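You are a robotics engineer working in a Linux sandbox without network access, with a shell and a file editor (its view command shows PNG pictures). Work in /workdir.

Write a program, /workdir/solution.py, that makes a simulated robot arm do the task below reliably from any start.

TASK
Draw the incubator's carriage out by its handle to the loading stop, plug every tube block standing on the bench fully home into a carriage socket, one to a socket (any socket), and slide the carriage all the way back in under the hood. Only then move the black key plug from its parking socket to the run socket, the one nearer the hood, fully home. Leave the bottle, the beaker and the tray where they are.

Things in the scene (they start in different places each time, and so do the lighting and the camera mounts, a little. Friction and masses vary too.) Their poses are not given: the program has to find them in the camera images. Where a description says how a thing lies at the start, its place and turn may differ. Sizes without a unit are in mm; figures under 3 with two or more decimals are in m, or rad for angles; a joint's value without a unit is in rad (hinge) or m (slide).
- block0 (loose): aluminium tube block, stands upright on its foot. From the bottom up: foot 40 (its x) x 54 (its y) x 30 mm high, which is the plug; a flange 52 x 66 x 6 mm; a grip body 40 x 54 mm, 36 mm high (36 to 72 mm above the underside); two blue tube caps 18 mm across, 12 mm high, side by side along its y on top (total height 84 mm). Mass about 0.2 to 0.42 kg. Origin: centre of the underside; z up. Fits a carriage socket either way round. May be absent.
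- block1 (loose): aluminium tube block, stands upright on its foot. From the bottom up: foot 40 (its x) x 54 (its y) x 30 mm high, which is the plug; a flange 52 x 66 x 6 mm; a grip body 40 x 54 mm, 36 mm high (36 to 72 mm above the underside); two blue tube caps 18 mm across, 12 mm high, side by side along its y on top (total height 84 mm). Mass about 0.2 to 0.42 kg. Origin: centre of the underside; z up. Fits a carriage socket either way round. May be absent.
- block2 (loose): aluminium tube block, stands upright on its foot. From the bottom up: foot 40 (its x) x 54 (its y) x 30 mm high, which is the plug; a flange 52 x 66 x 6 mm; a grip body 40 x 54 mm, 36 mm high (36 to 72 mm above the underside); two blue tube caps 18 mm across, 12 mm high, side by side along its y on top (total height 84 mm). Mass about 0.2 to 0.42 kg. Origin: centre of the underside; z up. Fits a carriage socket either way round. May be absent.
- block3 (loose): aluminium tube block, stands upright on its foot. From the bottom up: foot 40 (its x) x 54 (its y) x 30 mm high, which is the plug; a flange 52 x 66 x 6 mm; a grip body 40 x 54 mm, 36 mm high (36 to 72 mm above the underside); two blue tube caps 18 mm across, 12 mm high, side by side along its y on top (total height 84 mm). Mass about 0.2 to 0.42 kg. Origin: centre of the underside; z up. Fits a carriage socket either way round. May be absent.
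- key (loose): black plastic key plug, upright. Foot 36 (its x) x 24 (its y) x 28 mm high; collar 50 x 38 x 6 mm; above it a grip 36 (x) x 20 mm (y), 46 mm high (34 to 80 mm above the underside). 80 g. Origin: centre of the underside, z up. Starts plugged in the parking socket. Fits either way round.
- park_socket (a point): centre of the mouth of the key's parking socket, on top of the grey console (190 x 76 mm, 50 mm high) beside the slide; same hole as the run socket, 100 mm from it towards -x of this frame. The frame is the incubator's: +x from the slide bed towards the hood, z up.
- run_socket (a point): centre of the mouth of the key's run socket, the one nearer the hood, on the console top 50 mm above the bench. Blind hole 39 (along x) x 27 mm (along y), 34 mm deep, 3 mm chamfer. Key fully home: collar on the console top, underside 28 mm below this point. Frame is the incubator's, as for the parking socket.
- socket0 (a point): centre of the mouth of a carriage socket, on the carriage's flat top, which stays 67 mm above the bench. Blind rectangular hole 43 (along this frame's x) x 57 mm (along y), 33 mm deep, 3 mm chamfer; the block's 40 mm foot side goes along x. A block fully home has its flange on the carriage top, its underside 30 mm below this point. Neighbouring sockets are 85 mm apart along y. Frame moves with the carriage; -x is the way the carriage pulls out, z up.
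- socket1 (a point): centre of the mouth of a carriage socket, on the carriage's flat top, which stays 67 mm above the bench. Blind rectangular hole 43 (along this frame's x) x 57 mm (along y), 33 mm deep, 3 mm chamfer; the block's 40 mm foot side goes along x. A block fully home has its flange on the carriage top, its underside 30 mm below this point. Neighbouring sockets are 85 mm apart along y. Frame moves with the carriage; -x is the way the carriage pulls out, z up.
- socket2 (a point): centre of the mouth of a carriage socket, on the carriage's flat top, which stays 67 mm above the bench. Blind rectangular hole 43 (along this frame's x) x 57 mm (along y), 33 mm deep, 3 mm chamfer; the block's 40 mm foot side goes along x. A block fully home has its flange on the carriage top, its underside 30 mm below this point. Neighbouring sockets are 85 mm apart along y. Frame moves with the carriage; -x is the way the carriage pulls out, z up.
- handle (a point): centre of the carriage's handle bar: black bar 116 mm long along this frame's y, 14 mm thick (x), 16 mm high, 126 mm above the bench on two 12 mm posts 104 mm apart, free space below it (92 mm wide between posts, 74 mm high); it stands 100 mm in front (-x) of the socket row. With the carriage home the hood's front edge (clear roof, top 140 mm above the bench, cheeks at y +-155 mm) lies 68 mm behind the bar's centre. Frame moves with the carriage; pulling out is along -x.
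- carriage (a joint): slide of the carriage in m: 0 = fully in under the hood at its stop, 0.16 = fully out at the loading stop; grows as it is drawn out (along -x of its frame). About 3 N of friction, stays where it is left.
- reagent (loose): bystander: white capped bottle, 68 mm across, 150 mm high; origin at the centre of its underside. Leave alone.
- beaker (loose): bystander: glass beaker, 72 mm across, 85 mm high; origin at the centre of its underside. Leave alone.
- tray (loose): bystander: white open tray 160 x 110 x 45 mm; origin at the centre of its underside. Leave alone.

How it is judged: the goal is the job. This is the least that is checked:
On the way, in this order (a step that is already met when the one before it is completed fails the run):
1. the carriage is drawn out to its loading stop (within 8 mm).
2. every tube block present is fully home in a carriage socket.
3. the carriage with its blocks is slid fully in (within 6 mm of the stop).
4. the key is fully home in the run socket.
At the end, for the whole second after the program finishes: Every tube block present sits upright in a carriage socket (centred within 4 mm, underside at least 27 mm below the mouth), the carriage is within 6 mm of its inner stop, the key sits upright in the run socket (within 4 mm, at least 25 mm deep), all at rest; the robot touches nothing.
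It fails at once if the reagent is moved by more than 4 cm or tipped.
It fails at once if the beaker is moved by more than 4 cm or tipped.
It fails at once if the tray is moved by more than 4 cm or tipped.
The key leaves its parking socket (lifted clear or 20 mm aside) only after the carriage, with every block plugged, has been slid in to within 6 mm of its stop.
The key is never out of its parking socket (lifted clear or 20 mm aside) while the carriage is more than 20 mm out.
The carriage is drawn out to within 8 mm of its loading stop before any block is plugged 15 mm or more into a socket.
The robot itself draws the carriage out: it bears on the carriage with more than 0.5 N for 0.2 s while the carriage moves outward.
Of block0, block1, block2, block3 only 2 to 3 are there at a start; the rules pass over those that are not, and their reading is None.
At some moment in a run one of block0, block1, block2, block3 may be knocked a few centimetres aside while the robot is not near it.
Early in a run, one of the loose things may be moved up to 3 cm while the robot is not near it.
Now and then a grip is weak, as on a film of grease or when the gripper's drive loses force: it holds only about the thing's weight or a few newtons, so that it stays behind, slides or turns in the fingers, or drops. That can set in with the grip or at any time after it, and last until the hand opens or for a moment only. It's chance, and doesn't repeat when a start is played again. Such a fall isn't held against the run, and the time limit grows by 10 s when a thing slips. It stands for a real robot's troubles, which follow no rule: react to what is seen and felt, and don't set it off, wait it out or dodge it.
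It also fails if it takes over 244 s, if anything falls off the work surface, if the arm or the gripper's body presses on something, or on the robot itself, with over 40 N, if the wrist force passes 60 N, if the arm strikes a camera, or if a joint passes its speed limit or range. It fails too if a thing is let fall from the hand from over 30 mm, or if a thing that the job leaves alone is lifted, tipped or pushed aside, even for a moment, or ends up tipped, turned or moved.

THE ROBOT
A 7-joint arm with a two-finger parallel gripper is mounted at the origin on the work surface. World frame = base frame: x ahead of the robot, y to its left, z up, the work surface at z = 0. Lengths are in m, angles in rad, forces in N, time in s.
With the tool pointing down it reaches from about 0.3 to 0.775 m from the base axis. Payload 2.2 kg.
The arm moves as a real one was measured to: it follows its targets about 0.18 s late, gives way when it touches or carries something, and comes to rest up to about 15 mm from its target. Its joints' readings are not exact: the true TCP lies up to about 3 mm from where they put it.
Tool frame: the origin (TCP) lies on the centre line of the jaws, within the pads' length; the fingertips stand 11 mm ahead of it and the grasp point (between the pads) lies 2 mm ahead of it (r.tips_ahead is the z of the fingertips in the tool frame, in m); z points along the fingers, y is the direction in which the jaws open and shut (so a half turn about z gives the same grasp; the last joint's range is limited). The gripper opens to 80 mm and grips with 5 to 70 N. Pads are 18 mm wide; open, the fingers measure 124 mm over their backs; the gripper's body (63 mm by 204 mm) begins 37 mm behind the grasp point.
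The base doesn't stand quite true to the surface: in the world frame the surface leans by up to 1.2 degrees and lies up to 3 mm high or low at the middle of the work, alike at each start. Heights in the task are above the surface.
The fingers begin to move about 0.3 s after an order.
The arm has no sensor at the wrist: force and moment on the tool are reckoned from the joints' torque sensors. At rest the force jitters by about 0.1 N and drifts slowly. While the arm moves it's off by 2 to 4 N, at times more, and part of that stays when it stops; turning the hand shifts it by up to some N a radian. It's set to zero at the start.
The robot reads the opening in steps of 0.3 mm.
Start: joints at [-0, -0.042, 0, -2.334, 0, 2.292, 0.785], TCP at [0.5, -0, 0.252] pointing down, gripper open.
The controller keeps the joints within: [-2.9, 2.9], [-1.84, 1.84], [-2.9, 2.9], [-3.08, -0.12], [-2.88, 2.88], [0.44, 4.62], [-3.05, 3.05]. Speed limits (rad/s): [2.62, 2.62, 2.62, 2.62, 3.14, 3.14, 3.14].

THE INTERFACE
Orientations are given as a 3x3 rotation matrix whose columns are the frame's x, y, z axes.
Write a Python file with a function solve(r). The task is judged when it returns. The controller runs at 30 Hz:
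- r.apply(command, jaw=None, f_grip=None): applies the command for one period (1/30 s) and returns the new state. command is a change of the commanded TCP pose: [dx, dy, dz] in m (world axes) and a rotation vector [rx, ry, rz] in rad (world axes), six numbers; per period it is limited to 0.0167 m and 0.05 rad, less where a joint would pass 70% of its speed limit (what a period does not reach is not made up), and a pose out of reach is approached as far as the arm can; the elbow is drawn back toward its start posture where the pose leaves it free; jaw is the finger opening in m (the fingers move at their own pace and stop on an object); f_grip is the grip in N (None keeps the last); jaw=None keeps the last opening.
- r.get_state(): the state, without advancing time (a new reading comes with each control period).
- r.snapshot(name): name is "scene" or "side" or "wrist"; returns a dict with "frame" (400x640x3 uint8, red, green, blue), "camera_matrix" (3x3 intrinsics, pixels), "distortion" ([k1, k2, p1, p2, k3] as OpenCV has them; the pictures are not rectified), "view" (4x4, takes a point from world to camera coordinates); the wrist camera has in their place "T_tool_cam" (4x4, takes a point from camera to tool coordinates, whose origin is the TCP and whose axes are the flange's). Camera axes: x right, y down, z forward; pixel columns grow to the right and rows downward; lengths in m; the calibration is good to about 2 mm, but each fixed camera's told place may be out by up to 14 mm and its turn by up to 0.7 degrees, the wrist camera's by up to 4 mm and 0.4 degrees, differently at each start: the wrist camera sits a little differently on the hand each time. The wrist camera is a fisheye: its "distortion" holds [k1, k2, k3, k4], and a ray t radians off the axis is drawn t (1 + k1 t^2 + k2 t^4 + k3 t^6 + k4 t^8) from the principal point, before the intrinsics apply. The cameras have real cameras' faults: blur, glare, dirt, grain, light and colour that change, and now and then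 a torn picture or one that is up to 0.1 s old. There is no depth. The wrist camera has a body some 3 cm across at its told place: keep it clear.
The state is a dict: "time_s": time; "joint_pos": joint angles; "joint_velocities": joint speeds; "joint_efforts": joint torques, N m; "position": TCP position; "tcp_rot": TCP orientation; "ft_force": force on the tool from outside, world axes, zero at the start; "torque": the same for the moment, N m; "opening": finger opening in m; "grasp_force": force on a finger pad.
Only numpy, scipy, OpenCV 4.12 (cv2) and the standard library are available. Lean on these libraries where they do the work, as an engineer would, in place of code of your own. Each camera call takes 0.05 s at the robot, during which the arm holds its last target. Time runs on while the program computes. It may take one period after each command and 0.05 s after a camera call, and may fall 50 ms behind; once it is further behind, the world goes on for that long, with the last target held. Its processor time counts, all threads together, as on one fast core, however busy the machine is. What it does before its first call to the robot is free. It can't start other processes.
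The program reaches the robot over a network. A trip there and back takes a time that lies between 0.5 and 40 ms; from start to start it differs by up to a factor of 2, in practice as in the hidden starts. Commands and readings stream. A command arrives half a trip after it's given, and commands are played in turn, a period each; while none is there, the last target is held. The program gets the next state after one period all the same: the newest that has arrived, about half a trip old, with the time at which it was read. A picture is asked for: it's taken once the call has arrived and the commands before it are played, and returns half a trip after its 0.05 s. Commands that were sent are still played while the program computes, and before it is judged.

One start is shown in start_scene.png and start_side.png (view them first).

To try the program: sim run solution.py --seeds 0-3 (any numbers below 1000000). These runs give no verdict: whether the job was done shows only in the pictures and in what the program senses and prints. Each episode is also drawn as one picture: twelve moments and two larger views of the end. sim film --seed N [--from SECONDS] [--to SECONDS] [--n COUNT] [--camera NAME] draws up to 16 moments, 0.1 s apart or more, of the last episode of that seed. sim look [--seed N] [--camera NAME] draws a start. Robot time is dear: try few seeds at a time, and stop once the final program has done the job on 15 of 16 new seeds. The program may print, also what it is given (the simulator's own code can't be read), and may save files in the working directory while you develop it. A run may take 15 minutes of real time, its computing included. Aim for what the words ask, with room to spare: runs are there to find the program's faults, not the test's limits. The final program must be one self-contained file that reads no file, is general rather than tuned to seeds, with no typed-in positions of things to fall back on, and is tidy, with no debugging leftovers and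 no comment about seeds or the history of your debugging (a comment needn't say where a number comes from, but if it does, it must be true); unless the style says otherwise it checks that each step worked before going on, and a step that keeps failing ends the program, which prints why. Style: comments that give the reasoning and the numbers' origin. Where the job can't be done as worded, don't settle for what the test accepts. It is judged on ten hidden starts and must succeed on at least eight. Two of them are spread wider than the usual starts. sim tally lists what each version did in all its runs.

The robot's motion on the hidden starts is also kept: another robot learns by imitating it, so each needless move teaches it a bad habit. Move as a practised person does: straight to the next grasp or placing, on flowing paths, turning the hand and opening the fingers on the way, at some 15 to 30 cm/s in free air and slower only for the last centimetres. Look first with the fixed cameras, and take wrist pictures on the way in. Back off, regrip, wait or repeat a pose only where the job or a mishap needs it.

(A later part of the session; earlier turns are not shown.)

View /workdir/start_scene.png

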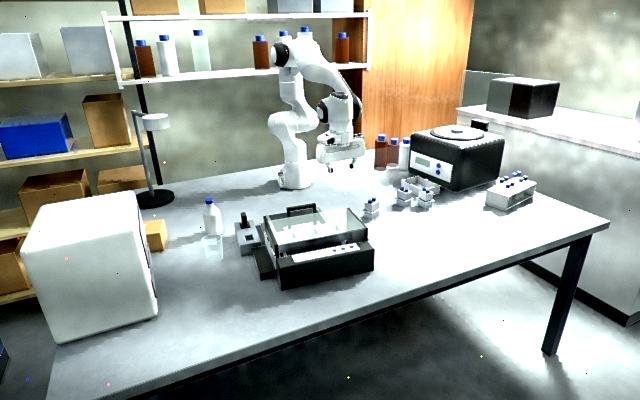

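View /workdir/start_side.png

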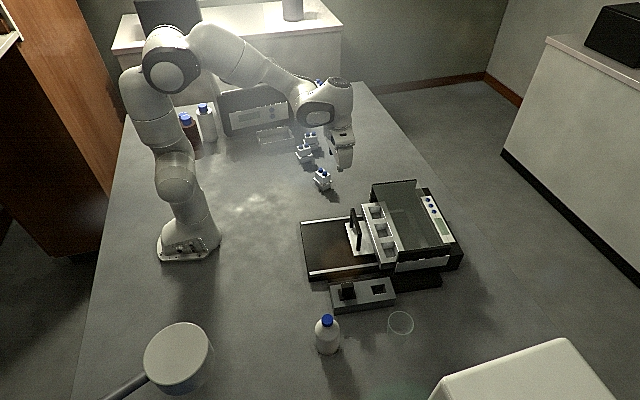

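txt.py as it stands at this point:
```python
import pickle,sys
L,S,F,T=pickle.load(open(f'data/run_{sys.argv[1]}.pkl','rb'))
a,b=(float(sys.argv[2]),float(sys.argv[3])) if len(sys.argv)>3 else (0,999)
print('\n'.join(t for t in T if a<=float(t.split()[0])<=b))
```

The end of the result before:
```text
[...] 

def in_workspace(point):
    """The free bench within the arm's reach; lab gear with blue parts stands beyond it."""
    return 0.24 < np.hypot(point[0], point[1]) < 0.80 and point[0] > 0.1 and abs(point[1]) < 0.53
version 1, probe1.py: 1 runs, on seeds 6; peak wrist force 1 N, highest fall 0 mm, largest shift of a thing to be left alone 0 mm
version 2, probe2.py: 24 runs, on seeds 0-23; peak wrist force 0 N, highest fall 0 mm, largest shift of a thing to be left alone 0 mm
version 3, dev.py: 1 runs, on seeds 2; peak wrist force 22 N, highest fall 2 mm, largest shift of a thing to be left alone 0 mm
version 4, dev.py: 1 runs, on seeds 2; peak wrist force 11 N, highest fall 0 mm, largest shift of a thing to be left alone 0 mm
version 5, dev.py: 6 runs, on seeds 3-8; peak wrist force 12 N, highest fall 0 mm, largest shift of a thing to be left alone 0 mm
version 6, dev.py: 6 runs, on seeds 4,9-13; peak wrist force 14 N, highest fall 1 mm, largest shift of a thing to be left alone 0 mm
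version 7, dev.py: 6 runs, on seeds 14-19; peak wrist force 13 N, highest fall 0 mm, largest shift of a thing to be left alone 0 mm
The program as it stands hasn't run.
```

```bash
cd /workdir; export OPENBLAS_NUM_THREADS=1; for s in 14 15 16 17 18 19; do echo == $s; python3 txt.py $s | grep -E "held|hover|rim|choose" | cut -c1-150; done | head -220
```

```text
== 14
  3.09 hover seen True change [-1.6  2.6 -1.8 -5.6 -0.4 -0.2]
  5.99 choose cost 3.70 blk [-190.  382.    0.] lean 0.00 of 2 grasp 2 socket 0
  8.92 hover seen True change [-1.8  1.   1.6  0.7 -0.3  8.9]
 12.28   held[7] [91 77] 0.85 dx [ 0.2  0.6 -1.7 -0.2  2.7  1.5] at [-0.2  0.7 59.1] grip 50.0
 13.32   held[8] [91 70] 0.77 dx [ 0.1  0.  -0.2 -0.9 -3.6  2.1] at [-0.3  0.8 58.9] grip 50.0
 13.35 hover seen True change [ 1.  -2.8 -2.2  1.5 -0.9  1.8]
 15.25 rim short 29.0 off [ 1.3 -0.1 29.   1.1 -4.5  2.3] force [-0.6  0.9  2.2]
 16.31   held[9] [93 71] 0.76 dx [ 0.8 -0.5 -0.8 -1.5 14.4  2.2] at [ 1.4  0.3 58.2] grip 50.0
 16.34 hover seen True change [-0.9 -0.6 -0.2  0.1 15.5  2.3]
 17.71   held[10] [63 59] 0.94 dx [-0.6 -0.1  0.2 -1.2  1.8  1.2] at [ 0.8  0.3 58.4] grip 50.0
 18.14 choose cost 3.99 blk [-90. 313.  -1.] lean 0.00 of 1 grasp 2 socket 2
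 21.33 hover seen True change [ 1.2  0.1  2.3  0.3 -0.3 -3.5]
 23.97   held[13] [94 60] 0.64 dx [ 0.7  0.2 -1.6 -2.7 -0.3  2.6] at [ 1.3  0.4 59.4] grip 50.0
 24.00   held[13] [97 58] 0.60 dx [-0.9  0.2 -6.3 -0.9 11.7 -0.4] at [ 0.5  0.2 62.7] grip 50.0
 24.03   held[13] [96 58] 0.60 dx [ -0.5   0.3  -1.4  -0.9 -12.    2.8] at [ 4.2  0.3 61.4] grip 50.0
 24.07   held[13] [94 64] 0.68 dx [-0.3  0.1 -4.1 -0.9  8.4  0.5] at [-4.1  0.2 58.7] grip 50.0
 24.10   held[13] [121  35] 0.29 dx [ -5.2   0.4  -2.6  -0.6 -10.6  -0.4] at [-5.5  0.4 74.3] grip 50.0
 24.13   held[13] [93 65] 0.70 dx [  2.    0.5   4.8  -2.3 -14.9   1.2] at [ 1.8  0.6 57.8] grip 50.0
 24.17   held[13] [123  28] 0.23 dx [ 2.4  0.   2.5 -0.2 -2.1  0.5] at [ 2.8  0.  87.5] grip 50.0
 24.73   held[14] [94 83] 0.88 dx [-0.1 -0.1 -0.1 -0.7  1.6  0.6] at [ 1.3  0.3 59.3] grip 50.0
 24.77 hover seen True change [ 0.7 -0.1  2.   2.9  3.4  0.5]
 26.17   held[15] [66 61] 0.92 dx [-0.5  0.   0.5 -1.6  1.5  1.6] at [ 0.8  0.4 59.8] grip 50.0
 29.46 hover seen True change [-0.5 -0.5 -1.6 -2.3 -0.9  1.2]
 34.71 hover seen True change [-0.4 -0.7 -2.2  3.5  0.5 -1.3]
 37.38   held[24] [36 20] 0.56 dx [-0.2  0.1 -0.1 -0.1 -1.   0. ] at [-0.4  0.1 68. ] grip 30.0
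 37.41   held[24] [36 29] 0.81 dx [ -1.    0.2   0.4  -0.5 -13.1   0.8] at [-2.   0.2 68.5] grip 30.0
 37.44 hover seen True change [  0.1  -1.3   0.7 -13.   -1.5   0.2]
 38.74   held[25] [30 25] 0.83 dx [-0.  -0.  -0.   0.  -0.3  0.1] at [-2.   0.2 68.5] grip 30.0
== 15
  3.04 hover seen True change [-4.   0.1 -1.1 -8.8 -1.8  3.5]
  5.91 choose cost 3.44 blk [-246.  362.   -0.] lean 0.00 of 2 grasp 2 socket 0
  8.51 hover seen True change [-2.5 -8.1 -0.8  0.9  0.1 -6.3]
 11.81   held[7] [98 80] 0.82 dx [-0.5 -2.3 -3.2  1.9 11.1 -4.3] at [ 0.2 -2.5 56.6] grip 49.7
 12.88   held[8] [99 78] 0.79 dx [ 0.1 -0.1  0.2  2.3  2.4 -2.7] at [ 0.5 -2.7 56.8] grip 49.7
 12.91 hover seen True change [ 3.7 -2.7 -1.3  0.8  2.5 -2.6]
 14.34   held[9] [71 62] 0.87 dx [-0.9  0.7 -0.1  1.6  6.4 -2. ] at [-0.1 -2.1 56.7] grip 49.7
 14.78 choose cost 4.04 blk [-354.  403.    0.] lean 0.00 of 1 grasp 0 socket 2
 18.40 hover seen True change [-0.9  7.3  1.1 -0.1 -0.2 10.2]
 21.43   held[12] [97 78] 0.80 dx [-1.2 -1.3 -1.6 -0.5 -1.5 -0.3] at [-0.8 -1.3 58.4] grip 49.0
 22.30   held[13] [98 76] 0.78 dx [ 0.5 -0.2 -0.1 -1.1 -1.1  0. ] at [-0.4 -1.4 58.3] grip 49.0
 22.33 hover seen True change [ 0.6 -0.5  2.   4.2 -0.6 -0.8]
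 23.77   held[14] [70 67] 0.96 dx [-0.3  0.  -0.3 -0.5 13.9  1.5] at [ 0.1 -1.4 58. ] grip 49.0
 27.02 hover seen True change [-2.6 -1.8 -1.3 -1.7  0.7  1.5]
 32.33 hover seen True change [-0.8  0.1 -1.3  0.7  0.3 -1.1]
 35.06   held[23] [36 21] 0.58 dx [ 0.4 -0.   0.5  0.1  0.6 -0.1] at [ 1.8 -0.1 68.7] grip 30.0
 35.09   held[23] [38 31] 0.82 dx [ 0.7 -0.2  1.   0.  -9.5 -0. ] at [ 1.3 -0.2 69.2] grip 30.0
 35.12 hover seen True change [-0.1 -1.3  0.3 10.2 -0.7 -0.9]
 36.42   held[24] [32 26] 0.81 dx [ 0.2  0.   0.  -0.1  0.8  0.1] at [ 1.6 -0.1 69.2] grip 30.0
== 16
  2.97 hover seen True change [-0.6 -0.2 -1.8 -3.3 -3.3  3.1]
  6.09 choose cost 3.76 blk [-122.  434.    0.] lean 0.00 of 3 grasp 2 socket 0
  9.36 hover seen True change [ 1.4  4.4  0.5  0.1  0.  11.9]
 12.88   held[7] [94 72] 0.77 dx [ 0.7 -0.8 -2.6 -1.2  4.4  2.1] at [ 1.1 -0.7 57.6] grip 50.0
 14.01   held[8] [93 77] 0.83 dx [ 0.8 -0.2 -0.9  0.8 -4.7  0.5] at [ 1.6 -0.9 56.6] grip 50.0
 14.04 hover seen True change [-0.6  0.1 -2.6 -1.3 -2.  -0.6]
 15.47   held[9] [76 68] 0.89 dx [ 0.2 -0.  -0.2  0.9  1.2  0.3] at [ 1.9 -1.  56.5] grip 50.0
 15.91 choose cost 2.99 blk [-163.  555.    1.] lean 0.00 of 2 grasp 2 socket 1
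 20.33 hover seen True change [ 1.4 -2.2  1.3  0.4 -0.2 -1.6]
 24.03   held[12] [92 74] 0.80 dx [-0.9 -0.8 -3.7  1.7  9.7 -2.9] at [-0.4 -0.9 56.3] grip 49.9
 25.23   held[13] [91 81] 0.89 dx [ 1.3  0.1 -1.2 -1.4  2.2 -2.4] at [ 1.1 -0.8 55.1] grip 49.9
 25.27 hover seen True change [-0.8 -0.4 -0.4  0.9  2.9 -2.4]
 26.67   held[14] [74 66] 0.89 dx [ 0.1 -0.2 -0.1  0.7  1.9 -2.6] at [ 1.3 -1.  55. ] grip 49.9
 27.10 choose cost 5.78 blk [-283.  512.    1.] lean 0.00 of 1 grasp 2 socket 2
 30.96 hover seen True change [ 1.2 34.7  0.6 -0.   0.2  1.7]
 30.96 choose cost 4.08 blk [-284.  547.    2.] lean 0.00 of 1 grasp 2 socket 2
 32.06 hover seen True change [ 0.6 -1.2 -0.1  1.5  0.1 -2.5]
 35.42   held[18] [94 56] 0.60 dx [ 0.9 -0.9 -2.4 -0.2  9.5 -1.5] at [ 1.4 -0.9 57.9] grip 49.9
 35.45   held[18] [94 51] 0.54 dx [ 0.3 -0.8 -7.6 -1.4  3.  -0.2] at [ 0.4 -0.7 60.7] grip 49.9
 35.48   held[18] [94 53] 0.56 dx [ 0.7 -0.9 -2.9  0.8 -4.3 -0.7] at [ 5.1 -0.9 59.3] grip 49.9
 35.52   held[18] [92 56] 0.61 dx [ 0.6 -1.1 -5.4  0.2 19.2 -0.2] at [-3.1 -1.1 56.8] grip 49.9
 35.55   held[18] [119  42] 0.35 dx [-4.7 -0.1 -4.2  0.7 -0.1 -0.9] at [-4.8 -0.2 72.2] grip 49.9
 35.58   held[18] [93 53] 0.57 dx [ 2.8 -0.6  3.5 -2.  -9.   1.4] at [ 2.3 -0.5 55.8] grip 49.9
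 35.62   held[18] [126  20] 0.16 dx [-0.3 -0.8 -0.2  0.4 -1.2 -0.6] at [-0.5 -0.9 84.2] grip 49.9
 36.48   held[19] [94 62] 0.66 dx [ 1.5 -0.1 -0.9 -1.1 11.   2.7] at [ 3.5 -0.9 57. ] grip 49.9
 36.51   held[19] [94 60] 0.64 dx [-0.1 -0.  -5.4 -1.5  3.3  0.8] at [ 1.4 -0.8 60.5] grip 49.9
 36.54   held[19] [94 63] 0.67 dx [ -0.   -0.1  -0.3  -0.  -11.9   1. ] at [ 5.2 -1.  59.4] grip 49.9
 36.58   held[19] [92 54] 0.59 dx [-0.1 -0.1 -3.4 -0.   8.5  0.5] at [-2.8 -1.  56.5] grip 49.9
 36.61   held[19] [122  38] 0.31 dx [ -4.6   0.5  -2.1   0.6 -18.4  -0.8] at [-4.6 -0.5 71.8] grip 49.9
 36.64   held[19] [93 73] 0.78 dx [  2.6   0.    5.1  -2.  -19.9   3.3] at [ 2.9 -0.8 55.1] grip 49.9
 36.67 hover seen True change [ 4.3 -2.1 -3.5 -4.  18.2  4.6]
 38.14   held[20] [76 63] 0.83 dx [ 0.3  0.3  0.4 -0.4  5.7 -0. ] at [ 3.6 -0.5 55.4] grip 49.9
 41.37 hover seen True change [-1.1  0.1 -0.3  2.1  1.9  0.1]
 46.56 hover seen True change [-0.6 -0.3 -1.1  1.3  1.4 -0.9]
 49.23   held[27] [36 20] 0.56 dx [ 0.4 -0.1  0.6  0.1  0.6 -0.1] at [ 0.7 -0.1 68.6] grip 30.0
 49.26   held[27] [36 30] 0.83 dx [ 1.  -0.4  0.8 -0.2 -8.7  1.5] at [ 0.7 -0.3 68.8] grip 30.0
 49.33 hover seen True change [ 0.4 -1.8  0.2  9.8  0.2 -0.1]
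 50.59   held[28] [30 28] 0.93 dx [ 0.1  0.   0.  -0.1  0.2  0.1] at [ 0.8 -0.3 68.8] grip 30.0
== 17
  2.88 hover seen True change [-2.8  3.7 -2.  -2.7 -0.9  1.6]
  5.72 choose cost 3.37 blk [-336.  314.   -0.] lean 0.00 of 2 grasp 0 socket 0
  8.44 hover seen True change [ -0.7   0.8   1.4   0.9  -0.1 -24.3]
 11.81   held[7] [93 67] 0.72 dx [ 1.   0.1 -1.8 -0.8 -1.4 -0.4] at [ 1.1  0.2 58.1] grip 49.8
 12.74   held[8] [93 73] 0.78 dx [ 0.4 -0.  -0.4 -1.6 -0.7  1.3] at [ 1.5  0.2 57.6] grip 49.8
 12.78 hover seen True change [-0.7 -3.2 -0.9  0.4  1.6  2.6]
 14.14   held[9] [76 67] 0.88 dx [-0.8  0.2 -0.3 -0.1  5.4  1. ] at [ 1.1  0.4 57.3] grip 49.8
 14.57 choose cost 3.54 blk [-179.  456.    1.] lean 0.00 of 1 grasp 0 socket 2
 18.47 hover seen True change [ 5.4  6.2 -0.2 -0.4  0.6 40.8]
 18.87 hover seen True change [-1.  -0.2  0.1  0.3 -0.2 26.9]
 21.87   held[13] [93 67] 0.72 dx [ 0.6  0.3 -1.9  0.9 -1.3  0.5] at [ 1.   0.2 58.7] grip 50.0
 22.73   held[14] [93 71] 0.76 dx [ 0.1  0.1 -0.1  0.3 -0.5  0.7] at [ 1.   0.3 58.6] grip 50.0
 22.77 hover seen True change [ 0.9 -0.   1.2 -0.2  2.2 -0.7]
 24.20   held[15] [65 61] 0.94 dx [ 0.   0.  -0.1 -0.2 -3.3 -0.4] at [ 0.9  0.3 58.5] grip 50.0
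 27.45 hover seen True change [ 0.8 -0.5 -0.8 -1.6 -0.7  1. ]
 32.72 hover seen True change [-0.2 -0.7 -2.7  3.6 -0.4  0.2]
 35.38   held[24] [36 30] 0.83 dx [-0.   0.  -0.2 -0.  -0.1  0. ] at [ 0.8  0.  67.9] grip 30.0
 35.44 hover seen True change [ 0.  -0.6 -0.6  0.2 -0.  -1.2]
 36.71   held[25] [30 24] 0.80 dx [ 0.2  0.  -0.1 -0.1  1.   0.1] at [ 1.   0.  67.8] grip 30.0
== 18
  2.81 hover seen True change [ 0.5  0.4 -0.6 -0.2 -0.1 -0.2]
  5.78 choose cost 3.53 blk [-317.  359.   -0.] lean 0.00 of 2 grasp 0 socket 0
  8.43 hover seen True change [-22.5 -35.6   1.1   0.8   0.6  -1.2]
  8.43 choose cost 2.55 blk [-335.  321.    0.] lean 0.00 of 2 grasp 0 socket 0
  9.83 hover seen True change [-0.2  1.1  0.7 -0.2  0.3  0.8]
 13.20   held[8] [93 63] 0.68 dx [ 0.9 -0.  -1.8 -0.1  6.5 -1.2] at [ 1.1 -0.  58.2] grip 49.9
 13.23   held[8] [92 44] 0.48 dx [-3.1 -0.1 -6.3  1.7  3.8 -0.7] at [-3.  -0.2 61.8] grip 49.9
 13.27   held[8] [94 59] 0.63 dx [ 0.3 -0.  -2.1 -0.1 -8.2 -1.1] at [ 4.5 -0.  59.8] grip 49.9
 13.30   held[8] [92 57] 0.62 dx [ 0.2 -0.1 -4.6  0.7 12.6 -0.2] at [-3.9 -0.1 57.3] grip 49.9
 13.33   held[8] [122  32] 0.26 dx [ -3.9   0.2  -4.    0.1 -14.1  -0.2] at [-5.1  0.2 72. ] grip 49.9
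 13.37   held[8] [93 58] 0.62 dx [ 2.2  0.1  4.5 -2.8 -6.2  2.4] at [ 1.8  0.3 56.5] grip 49.9
 13.40   held[8] [128  26] 0.20 dx [ 4.5 -0.6  2.3 -0.  12.3  0.8] at [ 5.4 -0.6 86.4] grip 49.9
 14.20   held[9] [93 57] 0.61 dx [ 0.2 -0.1 -0.1  0.4  0.4 -0.5] at [ 1.3 -0.1 58.1] grip 49.9
 14.23   held[9] [94 57] 0.61 dx [-0.1  0.2 -5.8 -0.3 -6.5 -0.7] at [ 0.6  0.3 60.5] grip 49.9
 14.27   held[9] [94 61] 0.65 dx [ -0.1   0.   -0.4   0.  -14.4  -0.5] at [ 4.7  0.  59.6] grip 49.9
 14.30   held[9] [92 60] 0.65 dx [-0.4 -0.1 -3.1  0.7  7.9 -0.4] at [-3.5 -0.1 57. ] grip 49.9
 14.33   held[9] [121  33] 0.27 dx [ -4.1   0.3  -2.8  -0.  -21.7  -1.3] at [-4.6  0.3 71.4] grip 49.9
 14.37   held[9] [93 68] 0.73 dx [  1.9   0.    5.7  -1.2 -16.2   1. ] at [ 2.2  0.1 56. ] grip 49.9
 14.40   held[9] [114  35] 0.31 dx [ 4.4 -0.4  3.1  0.2 16.1  0. ] at [ 6.8 -0.4 85.3] grip 49.9
 14.43 hover seen True change [ 2.1  0.2 -1.  -0.4 -0.8  0.9]
 15.83   held[10] [76 53] 0.70 dx [ 1.6  0.3 -0.6  0.1 16.3  0.6] at [ 3.8  0.3 57.4] grip 49.9
 16.27 choose cost 5.22 blk [-211.  414.   -0.] lean 0.00 of 1 grasp 2 socket 2
 19.97 hover seen True change [-0.3 -1.2  2.3  0.3 -0.6 -3.7]
 22.83   held[13] [93 74] 0.80 dx [ 0.3  0.6 -1.3 -1.5  3.6  1.4] at [ 0.6  0.6 58.6] grip 50.0
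 23.63   held[14] [93 78] 0.84 dx [ 0.5 -0.1 -0.6  0.2 -2.8  1.1] at [ 1.   0.5 58. ] grip 50.0
 23.67 hover seen True change [-1.9 -0.9  0.5 -0.4 -3.4 -0.5]
 25.07   held[15] [64 54] 0.84 dx [-0.4 -0.2  0.7  0.7 11.8 -1.4] at [ 1.3  0.3 58.7] grip 50.0
 28.36 hover seen True change [ 0.7  0.5 -1.1 -3.4  1.5  1.9]
 33.66 hover seen True change [-0.1 -0.5 -0.9  2.3  0.1 -0.1]
 36.36   held[24] [36 18] 0.50 dx [-0.   0.1  0.1 -0.1 -0.4  0.1] at [-0.3  0.1 68.1] grip 30.0
 36.42   held[24] [36 27] 0.75 dx [ -0.7   0.1   0.6  -0.6 -12.1   1.2] at [-1.8  0.2 68.6] grip 30.0
 36.46 hover seen True change [ -0.1  -1.1  -0.1 -11.7   0.6   0.8]
 37.76   held[25] [30 28] 0.93 dx [-0.1 -0.  -0.1  0.  -0.3 -0. ] at [-1.9  0.1 68.5] grip 30.0
== 19
  2.86 hover seen True change [-1.4 -0.4 -1.5  0.3  2.9  2.1]
  5.86 choose cost 2.86 blk [-135.  257.   -1.] lean 0.00 of 2 grasp 2 socket 0
  8.22 hover seen True change [  1.8  -1.5   0.7  -0.6   0.5 -12.7]
 11.15   held[7] [97 81] 0.84 dx [ 0.3 -1.4 -0.9 -0.5  3.1 -1.9] at [ 1.1 -1.3 59.3] grip 49.9
 11.98   held[8] [99 80] 0.81 dx [-0.2 -0.1  0.2 -0.5  2.5  0.5] at [ 1.1 -1.4 59.5] grip 49.9
 12.02 hover seen True change [ 1.6 -1.3  0.2 -4.5 -1.9  3.1]
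 14.02   held[9] [66 62] 0.94 dx [-0.1  0.9 -0.   0.5 -3.5  0.4] at [ 0.8 -0.5 59.4] grip 49.9
 14.45 choose cost 5.57 blk [-217.  482.   -0.] lean 0.00 of 1 grasp 2 socket 2
 18.54 hover seen True change [ -5.7 -12.4   1.9   0.6  -0.9  21.9]
 18.94 hover seen True change [-0.5 -0.2 -0.4 -0.2  0.   0.5]
 22.00   held[13] [94 75] 0.80 dx [ 0.2 -0.5 -2.1  1.   8.  -2.1] at [ 1.2 -0.5 58.1] grip 49.8
 22.90   held[14] [94 64] 0.68 dx [ 0.   0.  -0.3  0.2  1.5 -0.2] at [ 1.3 -0.6 57.8] grip 49.8
 22.93 hover seen True change [ 0.1  0.6 -0.5 -4.  -0.5 -2.9]
 24.30   held[15] [77 65] 0.84 dx [ 0.1 -0.1  0.3  1.4 12.9 -2.8] at [ 2.1 -0.7 58.1] grip 49.8
 27.57 hover seen True change [ 0.8 -1.2 -0.5  0.8  3.5  1.5]
 32.79 hover seen True change [ 0.5 -0.4 -0.7  1.4  0.8  0.3]
 35.49   held[24] [36 20] 0.56 dx [-0.3  0.1 -0.2 -0.1 -1.1  0. ] at [-0.5  0.1 68.3] grip 30.0
 35.52   held[24] [36 30] 0.83 dx [ -0.8   0.1   0.3  -0.6 -10.6   1. ] at [-1.6  0.2 68.8] grip 30.0
 35.56 hover seen True change [-0.  -1.3 -1.1 -9.3 -0.2  0.5]
 36.86   held[25] [30 30] 1.00 dx [ 0.  -0.  -0.4 -0.   0.8 -0. ] at [-1.6  0.2 68.4] grip 30.0
```

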